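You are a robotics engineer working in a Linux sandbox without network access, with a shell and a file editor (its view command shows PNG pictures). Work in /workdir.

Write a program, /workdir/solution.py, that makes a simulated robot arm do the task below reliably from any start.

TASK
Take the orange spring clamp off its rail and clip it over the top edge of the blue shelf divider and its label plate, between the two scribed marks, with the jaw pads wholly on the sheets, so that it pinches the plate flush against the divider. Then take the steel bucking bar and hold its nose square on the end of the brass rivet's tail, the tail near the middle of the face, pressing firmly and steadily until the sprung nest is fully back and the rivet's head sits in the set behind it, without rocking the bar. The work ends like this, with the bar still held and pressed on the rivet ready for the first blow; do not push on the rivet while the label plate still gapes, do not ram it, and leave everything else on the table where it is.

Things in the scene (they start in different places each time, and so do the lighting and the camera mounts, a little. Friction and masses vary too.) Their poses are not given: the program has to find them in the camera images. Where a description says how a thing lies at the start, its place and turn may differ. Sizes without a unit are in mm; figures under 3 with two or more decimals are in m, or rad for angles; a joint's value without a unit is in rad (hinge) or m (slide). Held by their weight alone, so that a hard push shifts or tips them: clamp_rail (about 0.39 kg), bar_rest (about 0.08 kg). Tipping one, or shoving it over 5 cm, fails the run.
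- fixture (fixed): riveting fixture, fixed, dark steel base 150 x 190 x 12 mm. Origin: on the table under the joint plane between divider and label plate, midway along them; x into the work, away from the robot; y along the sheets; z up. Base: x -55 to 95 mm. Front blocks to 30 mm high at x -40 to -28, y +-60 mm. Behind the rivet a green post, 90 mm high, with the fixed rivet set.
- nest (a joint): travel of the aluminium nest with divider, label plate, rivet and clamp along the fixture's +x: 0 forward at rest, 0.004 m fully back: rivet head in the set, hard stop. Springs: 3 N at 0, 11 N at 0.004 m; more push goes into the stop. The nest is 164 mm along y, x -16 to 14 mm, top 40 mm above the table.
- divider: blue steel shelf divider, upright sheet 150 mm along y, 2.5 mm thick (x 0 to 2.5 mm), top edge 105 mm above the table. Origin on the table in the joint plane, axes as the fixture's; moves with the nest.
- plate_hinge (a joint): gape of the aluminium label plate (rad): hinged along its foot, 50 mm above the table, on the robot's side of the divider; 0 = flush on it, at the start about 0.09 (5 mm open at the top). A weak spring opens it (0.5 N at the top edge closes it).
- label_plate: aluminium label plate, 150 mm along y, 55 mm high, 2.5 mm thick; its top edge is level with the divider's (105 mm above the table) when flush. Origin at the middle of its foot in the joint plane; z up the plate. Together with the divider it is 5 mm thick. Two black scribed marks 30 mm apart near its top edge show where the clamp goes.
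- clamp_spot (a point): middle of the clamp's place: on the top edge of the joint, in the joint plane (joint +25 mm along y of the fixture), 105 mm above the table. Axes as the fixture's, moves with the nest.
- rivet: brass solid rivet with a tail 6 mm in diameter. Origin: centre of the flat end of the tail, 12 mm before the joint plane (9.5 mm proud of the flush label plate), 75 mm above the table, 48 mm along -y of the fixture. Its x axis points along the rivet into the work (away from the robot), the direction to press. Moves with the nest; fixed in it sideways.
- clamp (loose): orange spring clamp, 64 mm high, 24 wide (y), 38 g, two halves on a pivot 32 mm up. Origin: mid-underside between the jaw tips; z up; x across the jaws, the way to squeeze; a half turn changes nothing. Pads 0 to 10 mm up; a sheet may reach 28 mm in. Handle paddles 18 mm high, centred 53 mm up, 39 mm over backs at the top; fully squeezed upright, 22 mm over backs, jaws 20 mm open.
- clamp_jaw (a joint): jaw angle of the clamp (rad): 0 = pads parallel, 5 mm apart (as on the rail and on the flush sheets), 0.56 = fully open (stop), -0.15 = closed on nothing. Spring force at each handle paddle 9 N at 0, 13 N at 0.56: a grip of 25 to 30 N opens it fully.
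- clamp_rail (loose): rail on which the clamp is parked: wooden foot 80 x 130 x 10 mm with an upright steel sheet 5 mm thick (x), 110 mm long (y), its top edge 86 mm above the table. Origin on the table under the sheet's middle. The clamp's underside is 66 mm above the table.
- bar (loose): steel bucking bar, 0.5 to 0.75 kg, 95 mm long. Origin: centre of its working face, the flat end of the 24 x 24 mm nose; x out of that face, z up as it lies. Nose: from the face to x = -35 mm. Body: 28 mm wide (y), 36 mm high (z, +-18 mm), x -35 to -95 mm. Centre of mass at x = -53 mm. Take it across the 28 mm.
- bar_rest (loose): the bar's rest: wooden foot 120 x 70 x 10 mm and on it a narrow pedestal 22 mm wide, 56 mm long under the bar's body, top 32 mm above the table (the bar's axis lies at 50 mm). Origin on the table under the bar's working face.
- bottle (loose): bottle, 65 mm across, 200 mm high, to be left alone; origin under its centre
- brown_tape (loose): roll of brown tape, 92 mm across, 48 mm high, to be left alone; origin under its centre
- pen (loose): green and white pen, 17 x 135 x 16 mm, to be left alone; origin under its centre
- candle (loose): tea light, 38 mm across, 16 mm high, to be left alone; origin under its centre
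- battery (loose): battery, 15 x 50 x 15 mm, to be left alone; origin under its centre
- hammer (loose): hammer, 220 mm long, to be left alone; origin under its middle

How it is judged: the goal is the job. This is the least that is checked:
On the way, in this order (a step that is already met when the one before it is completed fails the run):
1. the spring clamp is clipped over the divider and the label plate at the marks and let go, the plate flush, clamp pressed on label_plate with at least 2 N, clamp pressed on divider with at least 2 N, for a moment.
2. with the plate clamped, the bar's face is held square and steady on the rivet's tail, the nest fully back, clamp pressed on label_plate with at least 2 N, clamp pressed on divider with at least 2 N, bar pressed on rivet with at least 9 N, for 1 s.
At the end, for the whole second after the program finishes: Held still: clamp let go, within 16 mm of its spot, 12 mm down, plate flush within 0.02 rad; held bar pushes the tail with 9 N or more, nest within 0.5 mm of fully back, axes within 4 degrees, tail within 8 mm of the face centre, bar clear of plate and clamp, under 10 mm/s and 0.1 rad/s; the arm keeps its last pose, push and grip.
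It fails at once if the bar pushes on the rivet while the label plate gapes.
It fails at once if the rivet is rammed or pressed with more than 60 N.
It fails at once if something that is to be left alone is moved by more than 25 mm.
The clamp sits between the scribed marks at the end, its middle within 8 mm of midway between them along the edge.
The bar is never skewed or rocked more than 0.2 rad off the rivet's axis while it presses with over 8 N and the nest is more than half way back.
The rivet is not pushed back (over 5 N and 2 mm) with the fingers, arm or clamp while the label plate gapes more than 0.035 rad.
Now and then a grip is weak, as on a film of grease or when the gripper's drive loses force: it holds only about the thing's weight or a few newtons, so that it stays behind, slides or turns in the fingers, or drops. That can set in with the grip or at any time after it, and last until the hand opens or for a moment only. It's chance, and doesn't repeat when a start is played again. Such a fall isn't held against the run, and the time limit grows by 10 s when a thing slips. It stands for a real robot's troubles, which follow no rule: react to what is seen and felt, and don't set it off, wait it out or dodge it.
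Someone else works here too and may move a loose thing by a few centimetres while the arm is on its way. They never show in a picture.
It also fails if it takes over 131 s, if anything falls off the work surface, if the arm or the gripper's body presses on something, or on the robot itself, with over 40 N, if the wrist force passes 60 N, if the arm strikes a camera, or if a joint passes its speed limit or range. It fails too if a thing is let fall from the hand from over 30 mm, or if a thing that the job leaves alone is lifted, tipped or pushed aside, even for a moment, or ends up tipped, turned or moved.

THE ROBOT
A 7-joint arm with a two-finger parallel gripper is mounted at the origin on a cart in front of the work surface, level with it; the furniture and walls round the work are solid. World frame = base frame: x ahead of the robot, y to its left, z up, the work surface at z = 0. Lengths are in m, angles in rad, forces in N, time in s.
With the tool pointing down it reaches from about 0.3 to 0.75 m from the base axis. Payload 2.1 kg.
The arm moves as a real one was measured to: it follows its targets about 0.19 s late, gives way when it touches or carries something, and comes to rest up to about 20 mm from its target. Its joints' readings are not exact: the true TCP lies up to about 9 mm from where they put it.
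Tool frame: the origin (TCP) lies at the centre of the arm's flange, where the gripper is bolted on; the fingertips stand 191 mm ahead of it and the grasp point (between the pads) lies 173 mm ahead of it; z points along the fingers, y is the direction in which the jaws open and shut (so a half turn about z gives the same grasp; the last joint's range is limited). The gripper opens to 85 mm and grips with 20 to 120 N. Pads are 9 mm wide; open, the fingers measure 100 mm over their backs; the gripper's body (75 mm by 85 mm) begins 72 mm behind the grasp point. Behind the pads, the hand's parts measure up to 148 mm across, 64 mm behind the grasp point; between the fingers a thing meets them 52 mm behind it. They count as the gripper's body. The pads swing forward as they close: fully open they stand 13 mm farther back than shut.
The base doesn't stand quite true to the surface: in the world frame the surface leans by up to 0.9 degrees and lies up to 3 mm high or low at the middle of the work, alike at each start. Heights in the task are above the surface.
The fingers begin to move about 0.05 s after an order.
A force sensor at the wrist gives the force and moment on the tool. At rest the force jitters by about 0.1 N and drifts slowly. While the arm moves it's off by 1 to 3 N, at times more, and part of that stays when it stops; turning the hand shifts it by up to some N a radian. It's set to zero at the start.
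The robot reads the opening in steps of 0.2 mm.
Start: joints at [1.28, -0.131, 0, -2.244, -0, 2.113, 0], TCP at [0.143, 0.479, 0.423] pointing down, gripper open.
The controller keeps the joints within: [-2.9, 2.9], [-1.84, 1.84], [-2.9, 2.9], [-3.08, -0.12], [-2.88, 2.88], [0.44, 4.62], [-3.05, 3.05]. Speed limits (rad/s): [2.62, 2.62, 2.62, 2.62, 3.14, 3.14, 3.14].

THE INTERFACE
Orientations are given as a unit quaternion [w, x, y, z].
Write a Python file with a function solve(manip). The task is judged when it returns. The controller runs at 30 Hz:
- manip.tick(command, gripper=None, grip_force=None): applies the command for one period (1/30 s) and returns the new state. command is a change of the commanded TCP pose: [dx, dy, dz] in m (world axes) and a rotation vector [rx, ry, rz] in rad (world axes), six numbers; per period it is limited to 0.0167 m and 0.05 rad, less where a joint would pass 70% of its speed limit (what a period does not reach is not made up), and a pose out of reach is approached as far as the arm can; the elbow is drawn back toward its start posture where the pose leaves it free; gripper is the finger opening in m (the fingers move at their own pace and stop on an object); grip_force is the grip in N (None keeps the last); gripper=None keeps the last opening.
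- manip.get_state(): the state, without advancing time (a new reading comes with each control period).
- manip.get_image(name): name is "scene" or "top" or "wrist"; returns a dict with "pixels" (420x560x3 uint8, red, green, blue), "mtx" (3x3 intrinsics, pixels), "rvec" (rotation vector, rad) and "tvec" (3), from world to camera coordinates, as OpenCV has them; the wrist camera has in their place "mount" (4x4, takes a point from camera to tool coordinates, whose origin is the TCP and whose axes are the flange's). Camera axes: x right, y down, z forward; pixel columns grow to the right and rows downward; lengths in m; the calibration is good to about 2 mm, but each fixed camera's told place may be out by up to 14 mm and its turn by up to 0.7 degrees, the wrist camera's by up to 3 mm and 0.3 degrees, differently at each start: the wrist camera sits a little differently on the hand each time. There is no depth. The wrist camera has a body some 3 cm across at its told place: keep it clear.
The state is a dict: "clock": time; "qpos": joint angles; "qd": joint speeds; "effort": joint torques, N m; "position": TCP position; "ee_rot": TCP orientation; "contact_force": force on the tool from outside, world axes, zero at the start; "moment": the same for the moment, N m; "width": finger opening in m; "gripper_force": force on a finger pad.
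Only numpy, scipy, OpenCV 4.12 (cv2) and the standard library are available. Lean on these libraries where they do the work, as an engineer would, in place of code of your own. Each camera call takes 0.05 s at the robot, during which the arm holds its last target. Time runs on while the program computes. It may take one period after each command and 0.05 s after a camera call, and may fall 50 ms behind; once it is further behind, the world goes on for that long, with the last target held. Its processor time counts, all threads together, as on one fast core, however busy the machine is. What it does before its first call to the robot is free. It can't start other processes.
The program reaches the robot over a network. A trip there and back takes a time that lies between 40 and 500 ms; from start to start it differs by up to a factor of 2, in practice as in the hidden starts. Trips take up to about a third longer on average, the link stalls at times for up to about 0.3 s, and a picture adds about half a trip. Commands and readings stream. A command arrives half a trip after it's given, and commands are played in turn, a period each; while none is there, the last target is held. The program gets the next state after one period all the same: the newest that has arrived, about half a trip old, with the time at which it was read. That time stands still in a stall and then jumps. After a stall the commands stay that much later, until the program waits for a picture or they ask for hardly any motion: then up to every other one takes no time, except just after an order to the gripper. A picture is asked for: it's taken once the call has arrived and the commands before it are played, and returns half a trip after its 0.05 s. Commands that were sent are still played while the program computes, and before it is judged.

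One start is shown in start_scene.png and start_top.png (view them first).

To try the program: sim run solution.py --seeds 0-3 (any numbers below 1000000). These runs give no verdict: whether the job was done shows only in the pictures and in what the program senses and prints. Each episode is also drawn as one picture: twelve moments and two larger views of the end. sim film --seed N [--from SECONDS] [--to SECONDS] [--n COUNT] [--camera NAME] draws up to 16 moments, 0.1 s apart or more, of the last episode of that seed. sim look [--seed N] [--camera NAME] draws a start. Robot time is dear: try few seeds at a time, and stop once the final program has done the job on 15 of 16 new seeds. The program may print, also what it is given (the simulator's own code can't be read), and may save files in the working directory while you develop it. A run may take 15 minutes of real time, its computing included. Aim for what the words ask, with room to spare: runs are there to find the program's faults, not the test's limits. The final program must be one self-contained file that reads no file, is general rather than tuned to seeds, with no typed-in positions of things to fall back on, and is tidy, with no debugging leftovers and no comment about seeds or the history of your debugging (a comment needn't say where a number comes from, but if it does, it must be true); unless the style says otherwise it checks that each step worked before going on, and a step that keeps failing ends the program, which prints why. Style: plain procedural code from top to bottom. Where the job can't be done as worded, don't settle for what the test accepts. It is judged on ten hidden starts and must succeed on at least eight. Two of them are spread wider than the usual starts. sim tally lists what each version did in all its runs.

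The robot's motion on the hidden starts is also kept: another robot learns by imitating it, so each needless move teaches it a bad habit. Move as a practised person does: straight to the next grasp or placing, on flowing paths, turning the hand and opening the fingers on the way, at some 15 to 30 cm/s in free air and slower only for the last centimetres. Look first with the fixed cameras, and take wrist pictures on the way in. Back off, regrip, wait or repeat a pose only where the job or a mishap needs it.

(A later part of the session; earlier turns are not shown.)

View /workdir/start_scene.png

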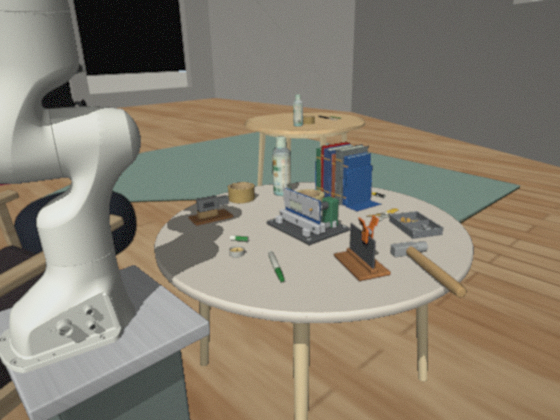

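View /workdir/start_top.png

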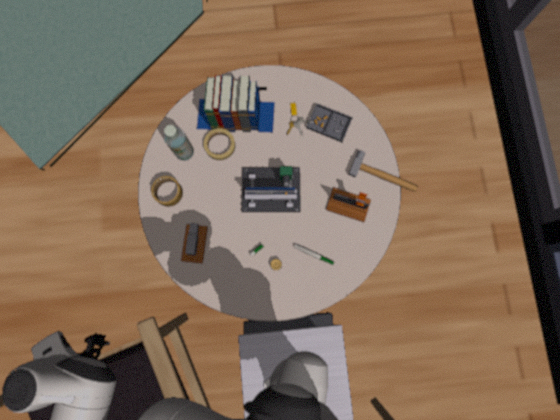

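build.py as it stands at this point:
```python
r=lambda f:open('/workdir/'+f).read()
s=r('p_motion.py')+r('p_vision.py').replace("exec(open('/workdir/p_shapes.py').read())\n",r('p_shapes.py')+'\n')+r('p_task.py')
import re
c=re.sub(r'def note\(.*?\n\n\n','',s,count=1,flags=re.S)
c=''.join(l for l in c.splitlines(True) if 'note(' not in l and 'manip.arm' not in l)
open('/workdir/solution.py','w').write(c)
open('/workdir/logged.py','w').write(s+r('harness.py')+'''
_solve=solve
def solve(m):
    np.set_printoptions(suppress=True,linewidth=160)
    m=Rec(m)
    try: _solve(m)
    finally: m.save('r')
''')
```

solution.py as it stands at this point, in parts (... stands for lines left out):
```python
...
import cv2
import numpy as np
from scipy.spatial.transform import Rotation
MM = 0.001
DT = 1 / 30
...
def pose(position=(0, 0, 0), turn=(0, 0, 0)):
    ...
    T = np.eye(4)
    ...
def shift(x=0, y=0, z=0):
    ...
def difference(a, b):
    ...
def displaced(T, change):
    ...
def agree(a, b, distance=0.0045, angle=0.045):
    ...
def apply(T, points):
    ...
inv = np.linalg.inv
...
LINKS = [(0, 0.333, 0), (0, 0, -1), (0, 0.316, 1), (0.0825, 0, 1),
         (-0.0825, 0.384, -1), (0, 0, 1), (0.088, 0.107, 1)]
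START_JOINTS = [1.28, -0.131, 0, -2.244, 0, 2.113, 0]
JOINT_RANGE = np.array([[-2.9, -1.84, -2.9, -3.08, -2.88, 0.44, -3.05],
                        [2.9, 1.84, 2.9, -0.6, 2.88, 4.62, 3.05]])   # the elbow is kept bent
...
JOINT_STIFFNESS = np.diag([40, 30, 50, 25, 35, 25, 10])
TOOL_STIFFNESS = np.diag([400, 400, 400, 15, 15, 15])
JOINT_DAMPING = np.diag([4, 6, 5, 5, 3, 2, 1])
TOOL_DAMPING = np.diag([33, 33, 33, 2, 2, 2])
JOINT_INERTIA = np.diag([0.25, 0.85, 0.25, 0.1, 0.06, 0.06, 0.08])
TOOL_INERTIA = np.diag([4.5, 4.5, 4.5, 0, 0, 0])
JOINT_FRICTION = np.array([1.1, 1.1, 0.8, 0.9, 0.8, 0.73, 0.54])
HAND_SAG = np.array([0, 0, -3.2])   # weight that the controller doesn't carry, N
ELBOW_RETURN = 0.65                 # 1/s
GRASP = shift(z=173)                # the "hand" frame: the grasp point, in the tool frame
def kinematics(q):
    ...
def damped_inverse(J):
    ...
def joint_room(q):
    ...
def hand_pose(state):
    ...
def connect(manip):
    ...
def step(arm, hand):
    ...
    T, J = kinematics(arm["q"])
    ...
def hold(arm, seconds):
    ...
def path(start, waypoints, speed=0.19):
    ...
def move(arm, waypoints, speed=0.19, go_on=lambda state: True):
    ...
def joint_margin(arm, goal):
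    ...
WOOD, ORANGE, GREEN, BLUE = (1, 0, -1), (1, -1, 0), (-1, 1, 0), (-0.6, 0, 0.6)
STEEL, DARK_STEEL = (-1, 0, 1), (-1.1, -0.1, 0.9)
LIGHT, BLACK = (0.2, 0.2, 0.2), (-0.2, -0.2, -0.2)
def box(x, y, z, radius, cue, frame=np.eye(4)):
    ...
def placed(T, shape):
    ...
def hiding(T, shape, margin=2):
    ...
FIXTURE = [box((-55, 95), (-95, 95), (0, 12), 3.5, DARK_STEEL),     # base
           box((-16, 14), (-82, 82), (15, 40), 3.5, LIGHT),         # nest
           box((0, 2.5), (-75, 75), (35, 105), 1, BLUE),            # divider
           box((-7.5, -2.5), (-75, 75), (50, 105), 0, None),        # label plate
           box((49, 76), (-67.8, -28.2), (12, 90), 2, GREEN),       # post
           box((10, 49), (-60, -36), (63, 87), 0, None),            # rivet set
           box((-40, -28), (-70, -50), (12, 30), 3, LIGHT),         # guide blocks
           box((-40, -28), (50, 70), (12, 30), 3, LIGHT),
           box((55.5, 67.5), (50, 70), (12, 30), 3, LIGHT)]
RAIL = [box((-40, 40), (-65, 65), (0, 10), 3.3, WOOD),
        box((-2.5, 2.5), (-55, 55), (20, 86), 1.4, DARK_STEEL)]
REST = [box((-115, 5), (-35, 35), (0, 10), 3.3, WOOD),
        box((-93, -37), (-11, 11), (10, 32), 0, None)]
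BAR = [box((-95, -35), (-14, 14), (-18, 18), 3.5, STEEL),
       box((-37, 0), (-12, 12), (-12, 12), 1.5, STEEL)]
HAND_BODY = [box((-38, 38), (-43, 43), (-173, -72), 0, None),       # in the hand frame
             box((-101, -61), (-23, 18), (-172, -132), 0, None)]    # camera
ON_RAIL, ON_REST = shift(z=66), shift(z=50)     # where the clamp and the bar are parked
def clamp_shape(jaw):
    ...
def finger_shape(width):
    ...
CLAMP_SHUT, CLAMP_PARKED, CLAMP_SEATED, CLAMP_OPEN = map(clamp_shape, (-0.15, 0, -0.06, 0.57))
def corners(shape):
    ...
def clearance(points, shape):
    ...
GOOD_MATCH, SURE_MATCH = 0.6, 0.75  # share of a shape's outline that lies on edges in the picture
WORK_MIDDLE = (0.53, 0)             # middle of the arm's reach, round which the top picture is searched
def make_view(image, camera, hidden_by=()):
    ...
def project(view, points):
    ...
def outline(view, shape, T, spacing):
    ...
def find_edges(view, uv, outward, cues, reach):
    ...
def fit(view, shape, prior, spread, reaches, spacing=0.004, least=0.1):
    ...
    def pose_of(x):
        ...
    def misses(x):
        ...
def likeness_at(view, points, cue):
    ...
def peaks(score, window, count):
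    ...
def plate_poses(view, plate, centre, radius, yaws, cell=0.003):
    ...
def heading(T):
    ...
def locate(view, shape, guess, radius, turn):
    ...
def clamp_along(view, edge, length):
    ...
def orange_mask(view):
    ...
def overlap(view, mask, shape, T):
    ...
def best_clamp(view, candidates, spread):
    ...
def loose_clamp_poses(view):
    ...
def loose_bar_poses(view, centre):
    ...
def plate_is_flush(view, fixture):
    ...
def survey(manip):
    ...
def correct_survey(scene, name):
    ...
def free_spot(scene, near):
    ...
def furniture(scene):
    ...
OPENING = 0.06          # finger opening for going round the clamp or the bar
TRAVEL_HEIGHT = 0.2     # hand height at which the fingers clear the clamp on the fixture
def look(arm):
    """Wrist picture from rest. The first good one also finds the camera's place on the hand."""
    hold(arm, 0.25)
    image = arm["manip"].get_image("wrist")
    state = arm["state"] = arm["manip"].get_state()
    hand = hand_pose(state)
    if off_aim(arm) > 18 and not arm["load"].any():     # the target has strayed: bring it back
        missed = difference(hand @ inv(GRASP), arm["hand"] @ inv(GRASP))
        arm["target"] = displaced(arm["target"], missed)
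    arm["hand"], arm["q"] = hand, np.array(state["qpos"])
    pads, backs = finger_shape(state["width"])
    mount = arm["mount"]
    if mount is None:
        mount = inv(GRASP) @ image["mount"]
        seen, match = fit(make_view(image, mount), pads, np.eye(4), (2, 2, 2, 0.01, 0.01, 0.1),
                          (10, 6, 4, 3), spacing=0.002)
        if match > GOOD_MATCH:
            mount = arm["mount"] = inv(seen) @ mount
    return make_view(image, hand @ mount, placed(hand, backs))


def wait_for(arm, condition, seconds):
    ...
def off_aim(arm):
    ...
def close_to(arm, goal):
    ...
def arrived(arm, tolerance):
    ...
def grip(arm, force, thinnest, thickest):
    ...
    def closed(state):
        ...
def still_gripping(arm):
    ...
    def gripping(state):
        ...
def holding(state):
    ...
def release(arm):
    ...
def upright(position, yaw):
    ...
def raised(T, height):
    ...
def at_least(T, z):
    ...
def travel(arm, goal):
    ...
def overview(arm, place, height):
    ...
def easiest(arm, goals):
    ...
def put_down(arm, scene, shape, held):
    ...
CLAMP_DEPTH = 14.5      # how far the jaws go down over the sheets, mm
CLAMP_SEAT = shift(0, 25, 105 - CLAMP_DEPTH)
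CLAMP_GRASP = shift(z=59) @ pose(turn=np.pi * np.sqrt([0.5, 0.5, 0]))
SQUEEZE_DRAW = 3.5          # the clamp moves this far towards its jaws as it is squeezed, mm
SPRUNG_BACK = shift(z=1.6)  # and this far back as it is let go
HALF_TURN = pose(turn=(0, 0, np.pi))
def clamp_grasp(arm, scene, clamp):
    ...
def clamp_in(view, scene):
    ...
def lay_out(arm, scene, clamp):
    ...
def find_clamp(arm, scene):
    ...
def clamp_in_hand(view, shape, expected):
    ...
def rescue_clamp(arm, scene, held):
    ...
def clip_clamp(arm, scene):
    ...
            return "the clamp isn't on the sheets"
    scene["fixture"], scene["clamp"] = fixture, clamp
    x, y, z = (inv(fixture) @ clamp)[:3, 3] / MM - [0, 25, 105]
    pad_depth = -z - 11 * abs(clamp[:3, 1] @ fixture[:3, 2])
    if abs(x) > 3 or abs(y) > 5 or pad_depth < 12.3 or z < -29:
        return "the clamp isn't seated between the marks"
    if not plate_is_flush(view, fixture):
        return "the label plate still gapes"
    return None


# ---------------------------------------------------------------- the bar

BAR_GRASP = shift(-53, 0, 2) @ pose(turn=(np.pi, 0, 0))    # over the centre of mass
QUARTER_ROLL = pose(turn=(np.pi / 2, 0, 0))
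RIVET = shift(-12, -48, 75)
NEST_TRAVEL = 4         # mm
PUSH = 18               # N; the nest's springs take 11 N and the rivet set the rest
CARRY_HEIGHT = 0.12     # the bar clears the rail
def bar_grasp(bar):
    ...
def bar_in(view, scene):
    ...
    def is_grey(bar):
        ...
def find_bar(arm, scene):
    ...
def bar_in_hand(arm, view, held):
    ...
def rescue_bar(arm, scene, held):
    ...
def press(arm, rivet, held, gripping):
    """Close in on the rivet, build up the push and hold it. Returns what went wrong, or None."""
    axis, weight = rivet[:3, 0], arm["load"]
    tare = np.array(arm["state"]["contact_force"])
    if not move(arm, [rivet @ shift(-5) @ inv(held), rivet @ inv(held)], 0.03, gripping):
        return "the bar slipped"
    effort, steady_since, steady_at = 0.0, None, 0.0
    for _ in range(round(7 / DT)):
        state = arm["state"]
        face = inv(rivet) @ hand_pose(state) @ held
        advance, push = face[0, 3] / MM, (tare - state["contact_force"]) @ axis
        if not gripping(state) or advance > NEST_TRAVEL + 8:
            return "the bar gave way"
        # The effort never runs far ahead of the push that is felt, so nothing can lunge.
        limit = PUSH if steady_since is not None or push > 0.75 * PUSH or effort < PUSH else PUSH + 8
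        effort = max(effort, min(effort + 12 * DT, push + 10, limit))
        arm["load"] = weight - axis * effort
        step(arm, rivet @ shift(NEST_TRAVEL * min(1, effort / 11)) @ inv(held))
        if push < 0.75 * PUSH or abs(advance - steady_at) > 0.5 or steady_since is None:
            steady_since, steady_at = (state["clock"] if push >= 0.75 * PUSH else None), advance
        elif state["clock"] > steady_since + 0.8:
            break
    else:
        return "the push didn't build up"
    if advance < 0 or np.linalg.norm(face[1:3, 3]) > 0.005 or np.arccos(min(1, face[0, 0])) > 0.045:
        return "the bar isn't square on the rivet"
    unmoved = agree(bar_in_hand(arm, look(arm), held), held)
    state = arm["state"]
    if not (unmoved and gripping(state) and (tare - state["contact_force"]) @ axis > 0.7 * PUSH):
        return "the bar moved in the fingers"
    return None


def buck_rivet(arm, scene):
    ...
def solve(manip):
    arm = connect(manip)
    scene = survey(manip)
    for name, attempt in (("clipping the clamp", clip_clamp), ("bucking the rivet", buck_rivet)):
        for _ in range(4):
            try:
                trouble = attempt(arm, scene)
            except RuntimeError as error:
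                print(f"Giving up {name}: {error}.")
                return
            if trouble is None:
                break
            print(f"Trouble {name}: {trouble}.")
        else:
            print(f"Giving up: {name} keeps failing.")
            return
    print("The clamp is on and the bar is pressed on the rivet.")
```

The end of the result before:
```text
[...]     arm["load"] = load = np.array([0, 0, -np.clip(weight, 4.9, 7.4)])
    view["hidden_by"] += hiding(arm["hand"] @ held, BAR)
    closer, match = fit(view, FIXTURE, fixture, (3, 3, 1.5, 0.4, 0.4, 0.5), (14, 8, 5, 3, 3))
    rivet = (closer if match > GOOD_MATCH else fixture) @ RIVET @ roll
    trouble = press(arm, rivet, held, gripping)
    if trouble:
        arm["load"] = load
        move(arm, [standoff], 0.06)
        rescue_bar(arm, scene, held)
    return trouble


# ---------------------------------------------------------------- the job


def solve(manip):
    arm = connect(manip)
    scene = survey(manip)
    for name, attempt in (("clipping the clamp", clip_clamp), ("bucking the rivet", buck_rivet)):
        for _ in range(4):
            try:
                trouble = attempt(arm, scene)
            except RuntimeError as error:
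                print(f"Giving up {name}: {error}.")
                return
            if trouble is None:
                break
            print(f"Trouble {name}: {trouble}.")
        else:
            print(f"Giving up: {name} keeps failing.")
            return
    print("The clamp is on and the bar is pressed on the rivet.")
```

```bash
cd /workdir && python3 - <<'E'
def ed(f,a,b):
    s=open(f).read(); assert s.count(a)==1,a; open(f,'w').write(s.replace(a,b))
ed('p_task.py',"push that is felt, so nothing can lunge.","push that is felt.")
ed('p_task.py','''        return "the label plate still gapes"
''','''        return "the label plate still gapes"
    print(f"The clamp is on, {-z:.1f} mm down and {abs(y):.1f} mm from midway between the marks.")
''')
ed('p_task.py','''    if advance < 0 or np.linalg.norm(face[1:3, 3]) > 0.005 or np.arccos(min(1, face[0, 0])) > 0.045:
''','''    skew = np.arccos(min(1, face[0, 0]))
    if advance < 0 or np.linalg.norm(face[1:3, 3]) > 0.005 or skew > 0.045:
''')
ed('p_task.py','''    state = arm["state"]
    note('end',state['clock'],inv(rivet)@hand_pose(state)@held,(state['contact_force']-tare)@rivet[:3,:3])
    if not (unmoved and gripping(state) and (tare - state["contact_force"]) @ axis > 0.7 * PUSH):
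        return "the bar moved in the fingers"
''','''    push = (tare - arm["state"]["contact_force"]) @ axis
    note('end',arm['state']['clock'],inv(rivet)@hand_pose(arm['state'])@held)
    if not (unmoved and gripping(arm["state"]) and push > 0.7 * PUSH):
        return "the bar moved in the fingers"
    print(f"The bar presses on the rivet with {push:.1f} N, {np.degrees(skew):.1f} degrees off square.")
''')
ed('p_task.py','''    print("The clamp is on and the bar is pressed on the rivet.")
''','')
E
python3 build.py; tail -22 solution.py; md5sum solution.py; sim run solution.py --seeds 30-33
```

```text
    return trouble


# ---------------------------------------------------------------- the job


def solve(manip):
    arm = connect(manip)
    scene = survey(manip)
    for name, attempt in (("clipping the clamp", clip_clamp), ("bucking the rivet", buck_rivet)):
        for _ in range(4):
            try:
                trouble = attempt(arm, scene)
            except RuntimeError as error:
                print(f"Giving up {name}: {error}.")
                return
            if trouble is None:
                break
            print(f"Trouble {name}: {trouble}.")
        else:
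            print(f"Giving up: {name} keeps failing.")
            return
dab027f0142c61744cb3a1a4631fb6e5  solution.py
seed 30: ran (26.52 s, 0.36 s of it while the program computed)
  peaks (forces smoothed over 0.04 s; joint_speed as a share of its limit): {'wrist_N': 20.16, 'joint_speed': 0.33}
  printed:
    The clamp is on, 15.0 mm down and 0.2 mm from midway between the marks.
    The bar presses on the rivet with 19.3 N, 0.3 degrees off square.
seed 31: ran (31.37 s, 0.35 s of it while the program computed)
  peaks (forces smoothed over 0.04 s; joint_speed as a share of its limit): {'wrist_N': 21.53, 'joint_speed': 0.5}
  printed:
    The clamp is on, 14.7 mm down and 0.9 mm from midway between the marks.
    The bar presses on the rivet with 21.3 N, 0.4 degrees off square.
seed 32: ran (26.27 s, 0.38 s of it while the program computed)
  peaks (forces smoothed over 0.04 s; joint_speed as a share of its limit): {'wrist_N': 21.3, 'joint_speed': 0.28}
  printed:
    The clamp is on, 14.1 mm down and 0.1 mm from midway between the marks.
    The bar presses on the rivet with 20.4 N, 0.3 degrees off square.
seed 33: ran (30.5 s, 0.25 s of it while the program computed)
  peaks (forces smoothed over 0.04 s; joint_speed as a share of its limit): {'wrist_N': 21.09, 'joint_speed': 0.5}
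  printed:
    The clamp is on, 14.5 mm down and 0.3 mm from midway between the marks.
    The bar presses on the rivet with 20.7 N, 0.5 degrees off square.
seed 30 drawn, picture: /workdir/pics/film_50_30.png
seed 31 drawn, picture: /workdir/pics/film_50_31.png
seed 32 drawn, picture: /workdir/pics/film_50_32.png
seed 33 drawn, picture: /workdir/pics/film_50_33.png
4 run
```

View /workdir/pics/film_50_31.png

```bash
cd /workdir && sim run solution.py --seeds 34-37
```

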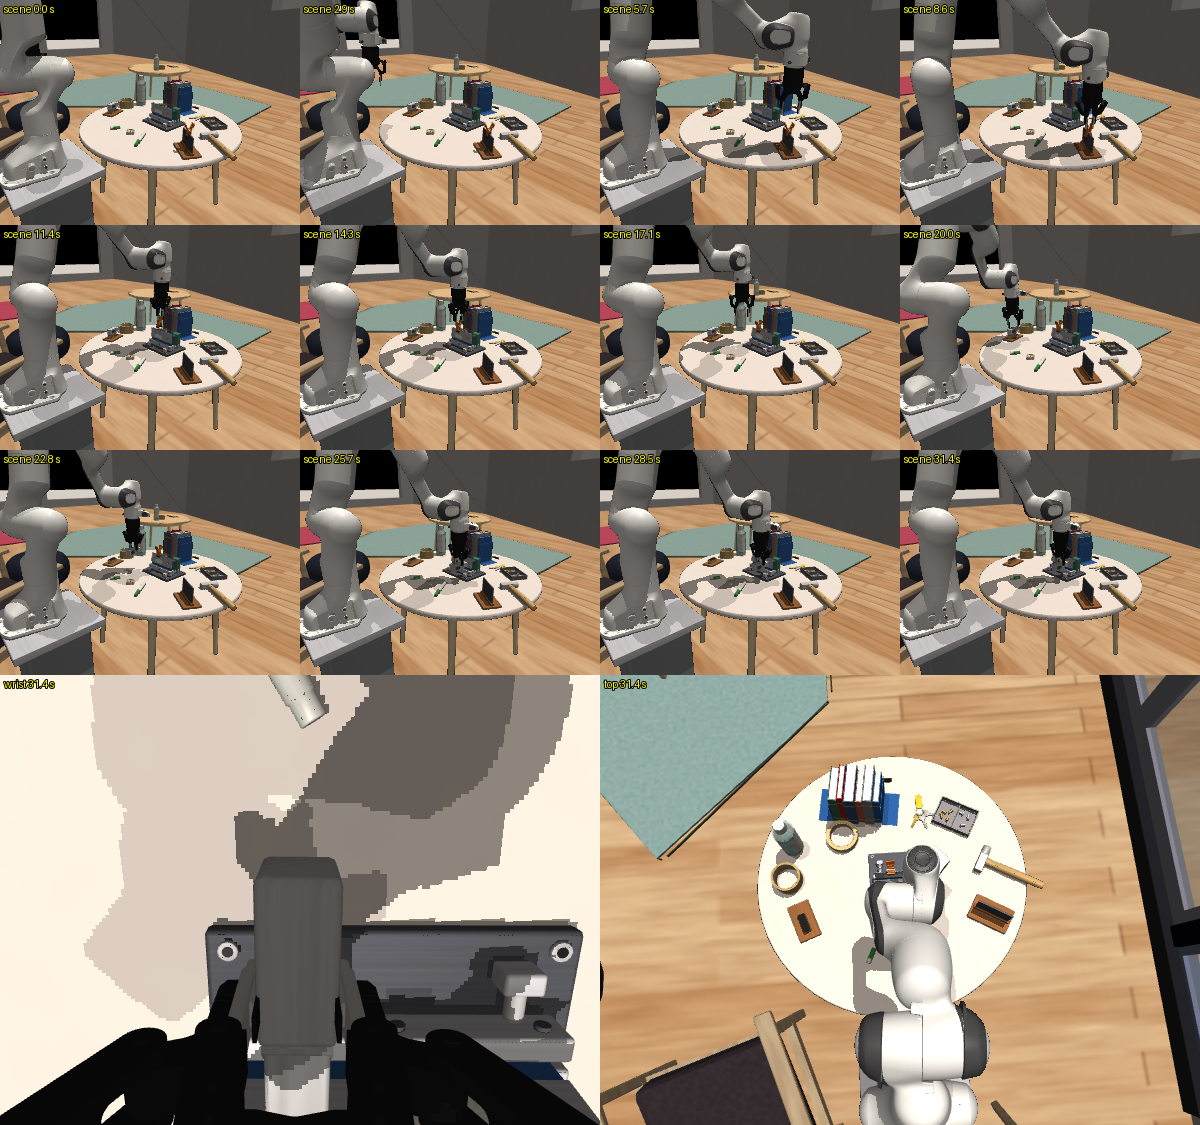

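```text
seed 34: ran (28.73 s, 0.28 s of it while the program computed)
  peaks (forces smoothed over 0.04 s; joint_speed as a share of its limit): {'wrist_N': 21.51, 'joint_speed': 0.33}
  printed:
    The clamp is on, 14.6 mm down and 0.3 mm from midway between the marks.
    The bar presses on the rivet with 20.7 N, 0.2 degrees off square.
seed 35: ran (26.92 s, 0.34 s of it while the program computed)
  peaks (forces smoothed over 0.04 s; joint_speed as a share of its limit): {'wrist_N': 20.33, 'joint_speed': 0.33}
  printed:
    The clamp is on, 15.8 mm down and 0.2 mm from midway between the marks.
    The bar presses on the rivet with 20.0 N, 0.3 degrees off square.
seed 36: ran (27.79 s, 0.37 s of it while the program computed)
  peaks (forces smoothed over 0.04 s; joint_speed as a share of its limit): {'wrist_N': 19.19, 'joint_speed': 0.48}
  printed:
    The clamp is on, 14.7 mm down and 1.6 mm from midway between the marks.
    The bar presses on the rivet with 18.8 N, 0.4 degrees off square.
seed 37: ran (28.54 s, 0.38 s of it while the program computed)
  peaks (forces smoothed over 0.04 s; joint_speed as a share of its limit): {'wrist_N': 20.96, 'joint_speed': 0.5}
  printed:
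    The clamp is on, 14.3 mm down and 0.9 mm from midway between the marks.
    The bar presses on the rivet with 20.2 N, 0.4 degrees off square.
seed 34 drawn, picture: /workdir/pics/film_54_34.png
seed 35 drawn, picture: /workdir/pics/film_54_35.png
seed 36 drawn, picture: /workdir/pics/film_54_36.png
seed 37 drawn, picture: /workdir/pics/film_54_37.png
4 run
```

```bash
cd /workdir && sim run solution.py --seeds 38-41
```

```text
seed 38: ran (28.7 s, 0.35 s of it while the program computed)
  peaks (forces smoothed over 0.04 s; joint_speed as a share of its limit): {'wrist_N': 22.22, 'joint_speed': 0.32}
  printed:
    The clamp is on, 15.2 mm down and 0.3 mm from midway between the marks.
    The bar presses on the rivet with 21.7 N, 0.3 degrees off square.
seed 39: ran (24.85 s, 0.36 s of it while the program computed)
  peaks (forces smoothed over 0.04 s; joint_speed as a share of its limit): {'wrist_N': 19.75, 'joint_speed': 0.26}
  printed:
    The clamp is on, 15.0 mm down and 0.5 mm from midway between the marks.
    The bar presses on the rivet with 19.2 N, 0.2 degrees off square.
seed 40: ran (28.9 s, 0.37 s of it while the program computed)
  peaks (forces smoothed over 0.04 s; joint_speed as a share of its limit): {'wrist_N': 21.14, 'joint_speed': 0.29}
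  printed:
    The clamp is on, 15.5 mm down and 1.1 mm from midway between the marks.
    The bar presses on the rivet with 20.7 N, 0.4 degrees off square.
seed 41: ran (26.78 s, 0.33 s of it while the program computed)
  peaks (forces smoothed over 0.04 s; joint_speed as a share of its limit): {'wrist_N': 20.77, 'joint_speed': 0.32}
  printed:
    The clamp is on, 15.5 mm down and 0.2 mm from midway between the marks.
    The bar presses on the rivet with 20.2 N, 0.2 degrees off square.
seed 38 drawn, picture: /workdir/pics/film_58_38.png
seed 39 drawn, picture: /workdir/pics/film_58_39.png
seed 40 drawn, picture: /workdir/pics/film_58_40.png
seed 41 drawn, picture: /workdir/pics/film_58_41.png
4 run
```

```bash
cd /workdir && sim run solution.py --seeds 42-45; sim tally; python3 - <<'E'
import cv2,glob,numpy as np
I=[]
for s in range(30,46):
    f=sorted(glob.glob(f'pics/film_*_{s}.png'))[-1]; im=cv2.imread(f)
    a=cv2.resize(im[675:,:600],(240,180)); b=im[740:1020,740:1060]
    t=np.hstack([a,cv2.resize(b,(240,180))]); cv2.putText(t,str(s),(5,170),0,.7,(0,0,255),2); I.append(t)
cv2.imwrite('a.png',np.vstack([np.hstack(I[i:i+4]) for i in range(0,16,4)]))
E
```

View /workdir/a.png

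```text
seed 42: ran (30.89 s, 0.31 s of it while the program computed)
  peaks (forces smoothed over 0.04 s; joint_speed as a share of its limit): {'wrist_N': 22.44, 'joint_speed': 0.51}
  printed:
    The clamp is on, 14.1 mm down and 0.8 mm from midway between the marks.
    The bar presses on the rivet with 22.1 N, 0.4 degrees off square.
seed 43: ran (28.37 s, 0.37 s of it while the program computed)
  peaks (forces smoothed over 0.04 s; joint_speed as a share of its limit): {'wrist_N': 19.47, 'joint_speed': 0.5}
  printed:
    The clamp is on, 14.1 mm down and 0.1 mm from midway between the marks.
    The bar presses on the rivet with 19.0 N, 0.3 degrees off square.
seed 44: ran (31.07 s, 0.32 s of it while the program computed)
  peaks (forces smoothed over 0.04 s; joint_speed as a share of its limit): {'wrist_N': 21.56, 'joint_speed': 0.49}
  printed:
    The clamp is on, 14.2 mm down and 1.1 mm from midway between the marks.
    The bar presses on the rivet with 20.7 N, 0.5 degrees off square.
seed 45: ran (29.34 s, 0.47 s of it while the program computed)
  peaks (forces smoothed over 0.04 s; joint_speed as a share of its limit): {'wrist_N': 21.08, 'joint_speed': 0.33}
  printed:
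    The clamp is on, 15.4 mm down and 0.5 mm from midway between the marks.
    The bar presses on the rivet with 20.8 N, 0.1 degrees off square.
seed 42 drawn, picture: /workdir/pics/film_62_42.png
seed 43 drawn, picture: /workdir/pics/film_62_43.png
seed 44 drawn, picture: /workdir/pics/film_62_44.png
seed 45 drawn, picture: /workdir/pics/film_62_45.png
4 run
versions 1-10: 25 runs
version 11, f1.py: 1 runs, on seeds 6; peak wrist force 41 N, highest fall 98 mm, largest shift of a thing to be left alone 0 mm
version 12, f1.py: 2 runs, on seeds 6-7; peak wrist force 1 N, highest fall 88 mm, largest shift of a thing to be left alone 0 mm
version 13, f1.py: 2 runs, on seeds 6-7; peak wrist force 22 N, highest fall 88 mm, largest shift of a thing to be left alone 3 mm
version 14, f1.py: 1 runs, on seeds 6; peak wrist force 23 N, highest fall 98 mm, largest shift of a thing to be left alone 3 mm
version 15, f3.py: 1 runs, on seeds 8; peak wrist force 22 N, highest fall 1 mm, largest shift of a thing to be left alone 2 mm
version 16, f4.py: 1 runs, on seeds 9; peak wrist force 21 N, highest fall 15 mm, largest shift of a thing to be left alone 2 mm
version 17, f5.py: 1 runs, on seeds 10; peak wrist force 23 N, highest fall 0 mm, largest shift of a thing to be left alone 0 mm
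version 18, logged.py: 8 runs, on seeds 20-27; peak wrist force 22 N, highest fall 0 mm, largest shift of a thing to be left alone 3 mm
version 19, logged.py: 2 runs, on seeds 23-24; peak wrist force 21 N, highest fall 0 mm, largest shift of a thing to be left alone 1 mm
version 20, f1.py: 1 runs, on seeds 23; peak wrist force 21 N, highest fall 0 mm, largest shift of a thing to be left alone 1 mm
version 21, f2.py: 1 runs, on seeds 9; peak wrist force 20 N, highest fall 12 mm, largest shift of a thing to be left alone 2 mm
version 22, solution.py as it stands: 16 runs, on seeds 30-45; peak wrist force 22 N, highest fall 0 mm, largest shift of a thing to be left alone 4 mm
```

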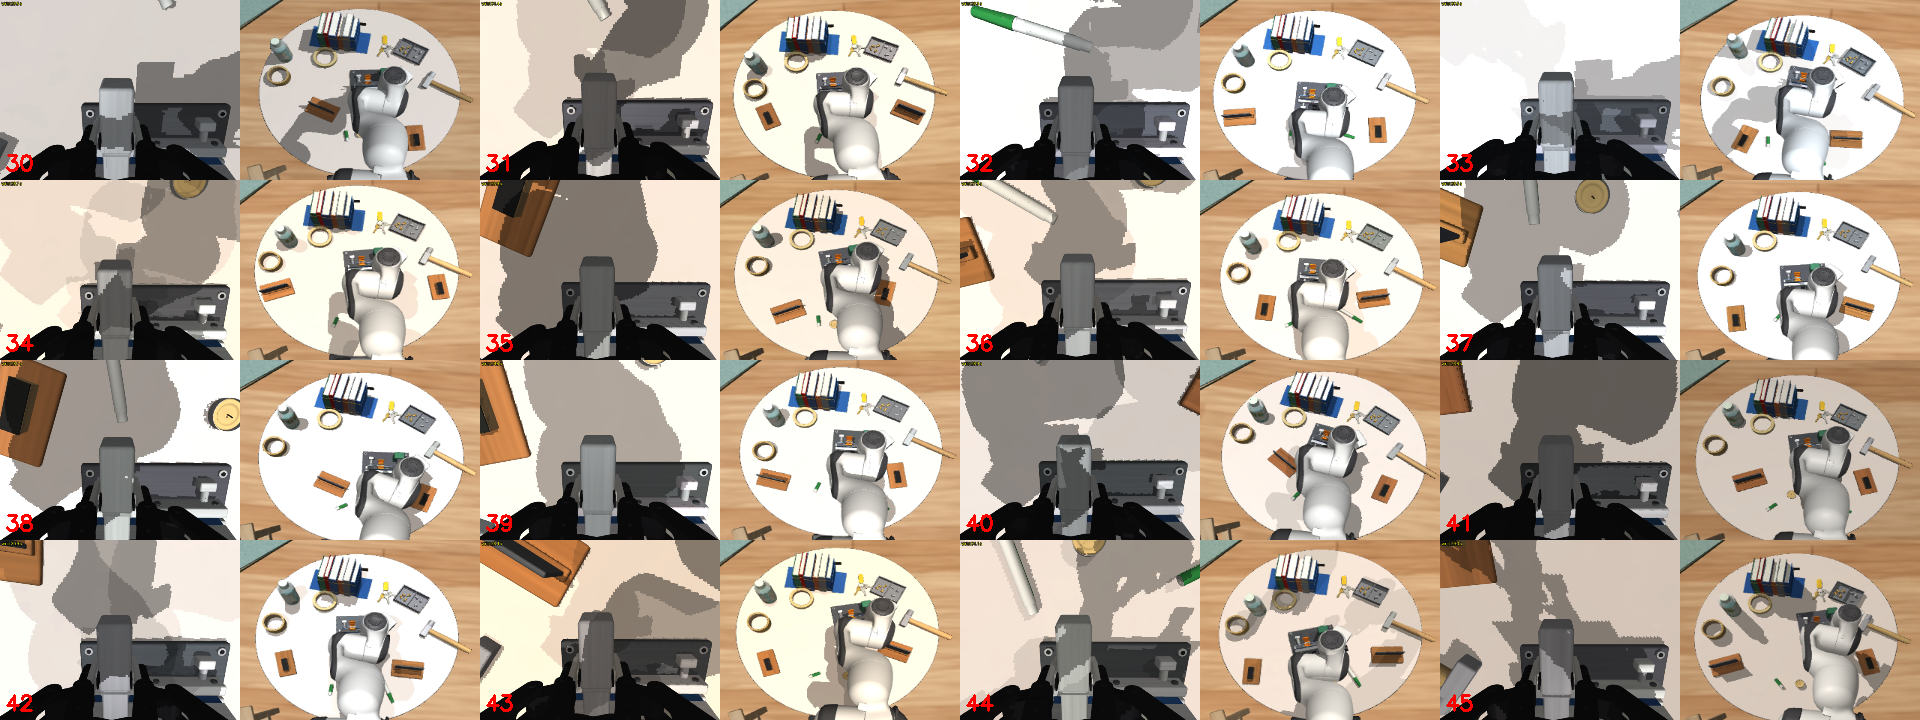

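```bash
cd /workdir && sim film --seed 30 --n 2 --camera top; ls -t pics | head -2; python3 -c "
import cv2,glob,os
f=max(glob.glob('pics/*'),key=os.path.getmtime);print(f,cv2.imread(f).shape)"
```

```text
picture: /workdir/pics/part_3_30.png
part_3_30.png
film_62_45.png
pics/part_3_30.png (450, 1200, 3)
```

```bash
cd /workdir && for s in $(seq 31 45); do sim film --seed $s --n 2 --camera top >/dev/null; done; python3 - <<'E'
import cv2,glob,os,numpy as np
I=[]
for s in range(30,46):
    im=cv2.imread(max(glob.glob(f'pics/part_*_{s}.png'),key=os.path.getmtime)).astype(float)
    a,b=im[:,:600].mean(2),im[:,600:].mean(2)
    t=np.dstack([a,a,b])[70:350,130:470].astype(np.uint8); t=cv2.resize(t,None,fx=1.5,fy=1.5,interpolation=cv2.INTER_CUBIC)
    cv2.putText(t,str(s),(5,410),0,.8,(0,255,255),2); I.append(t)
cv2.imwrite('a.png',np.vstack([np.hstack(I[i:i+4]) for i in range(0,16,4)]))
E
```

View /workdir/a.png

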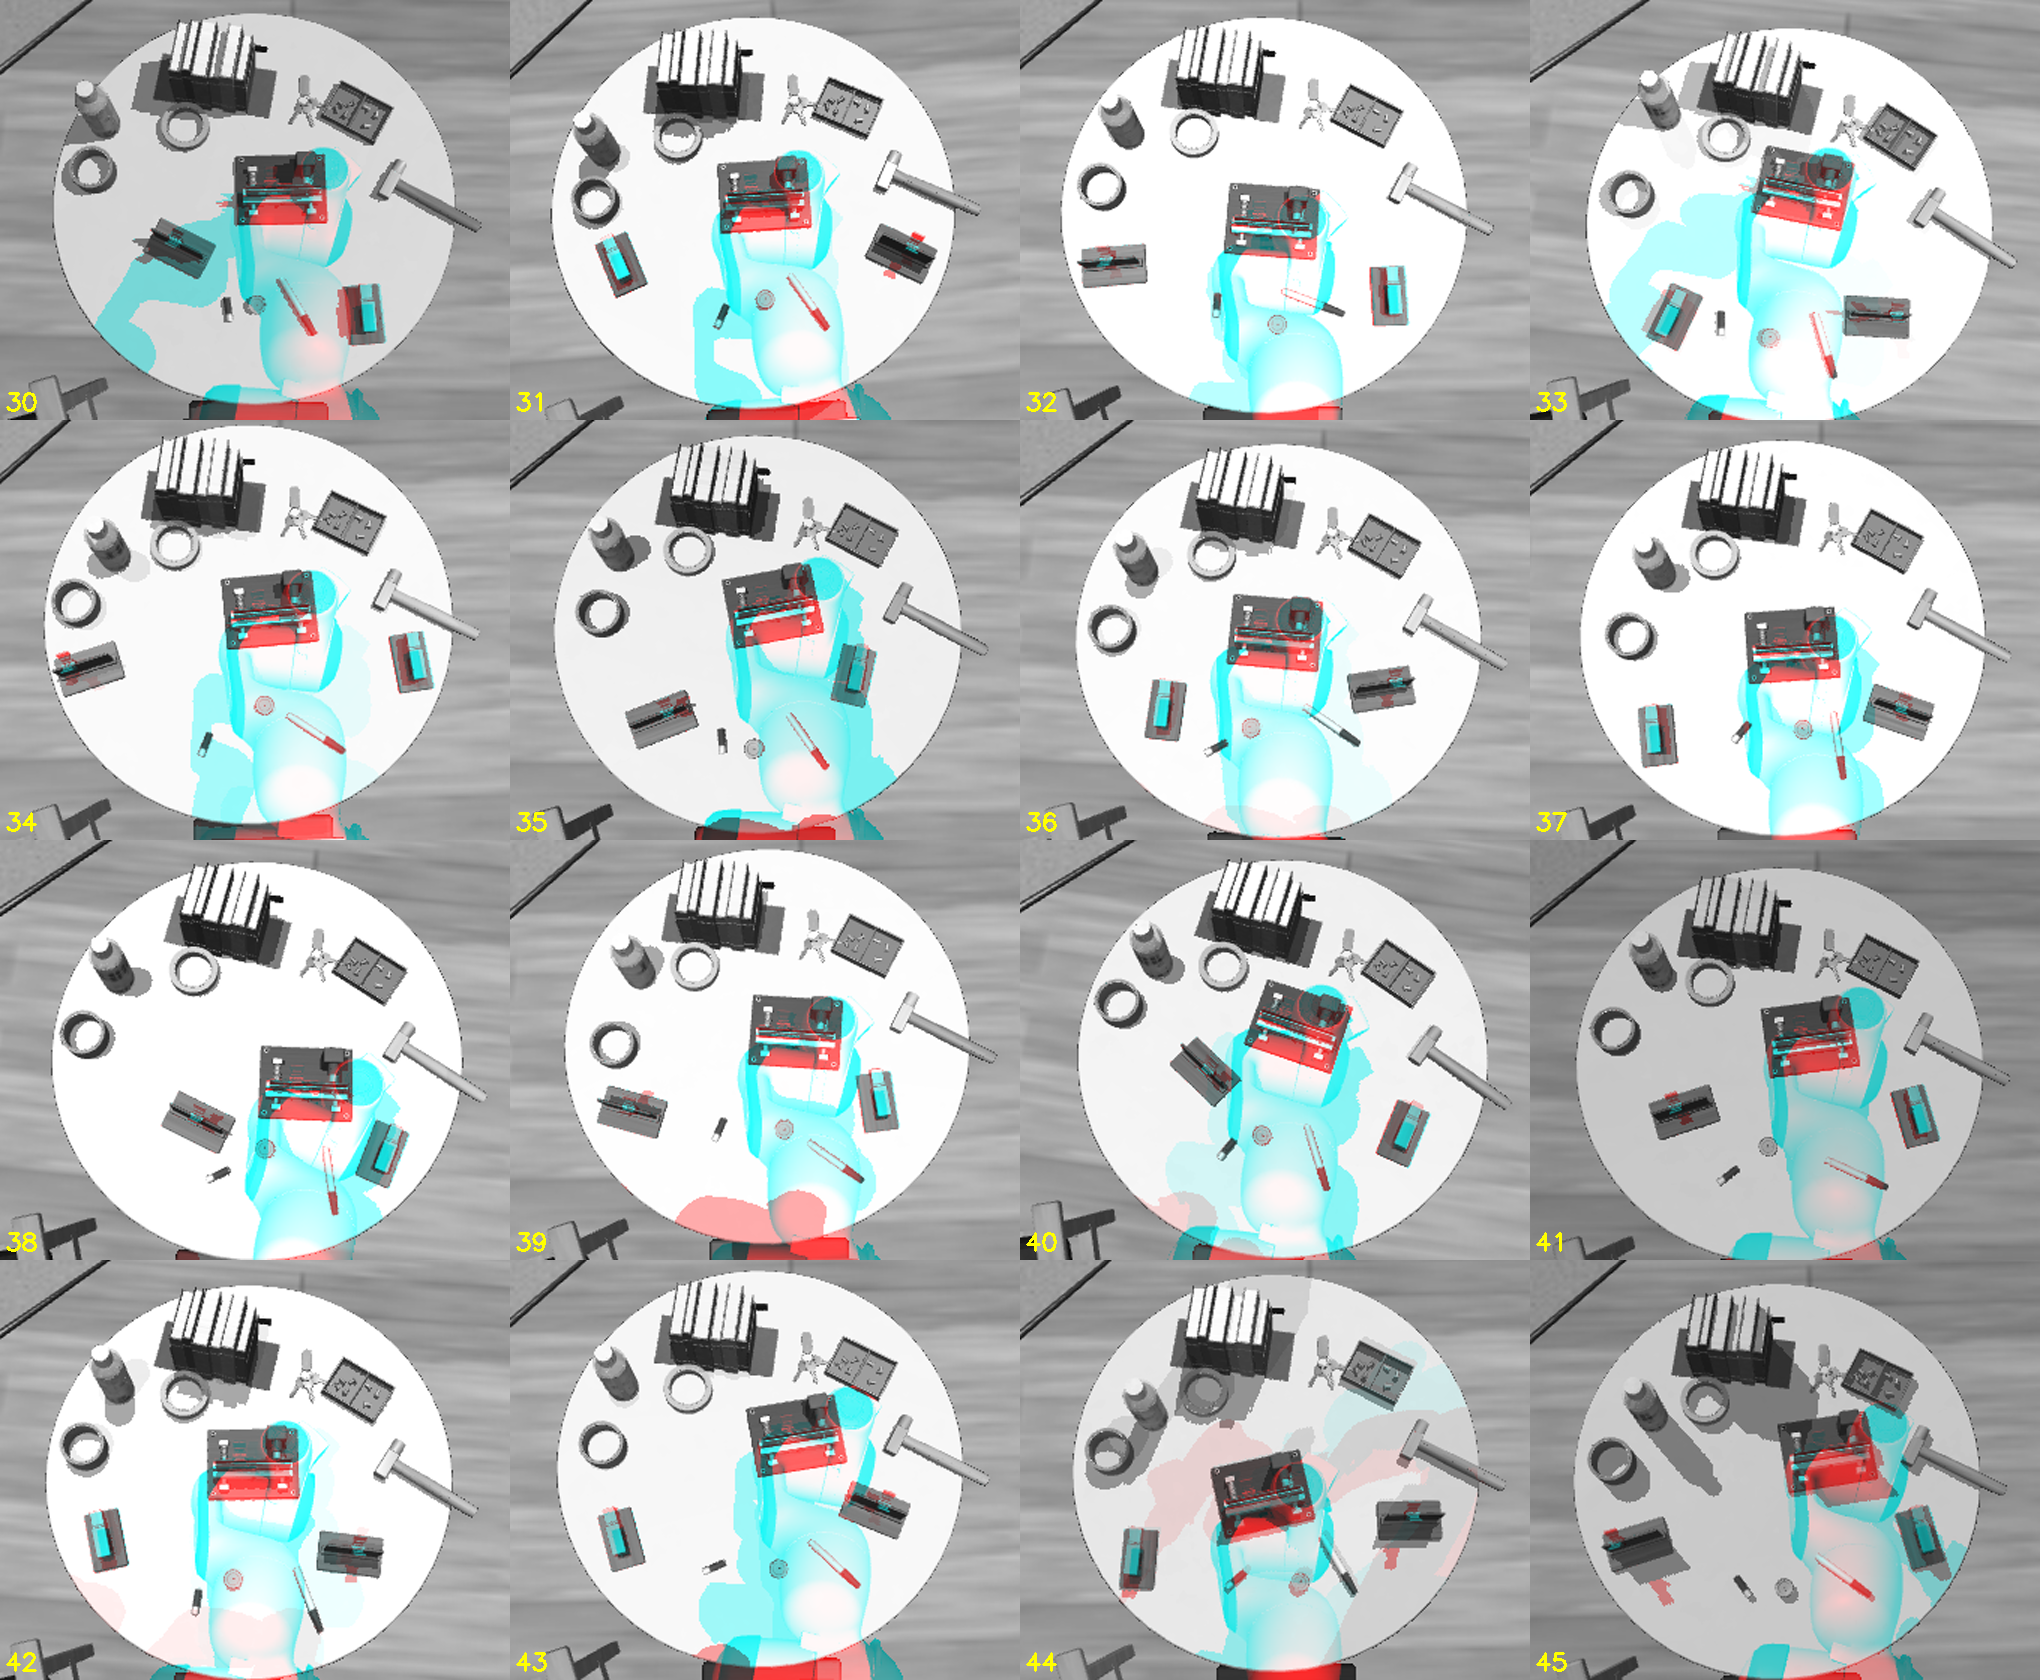

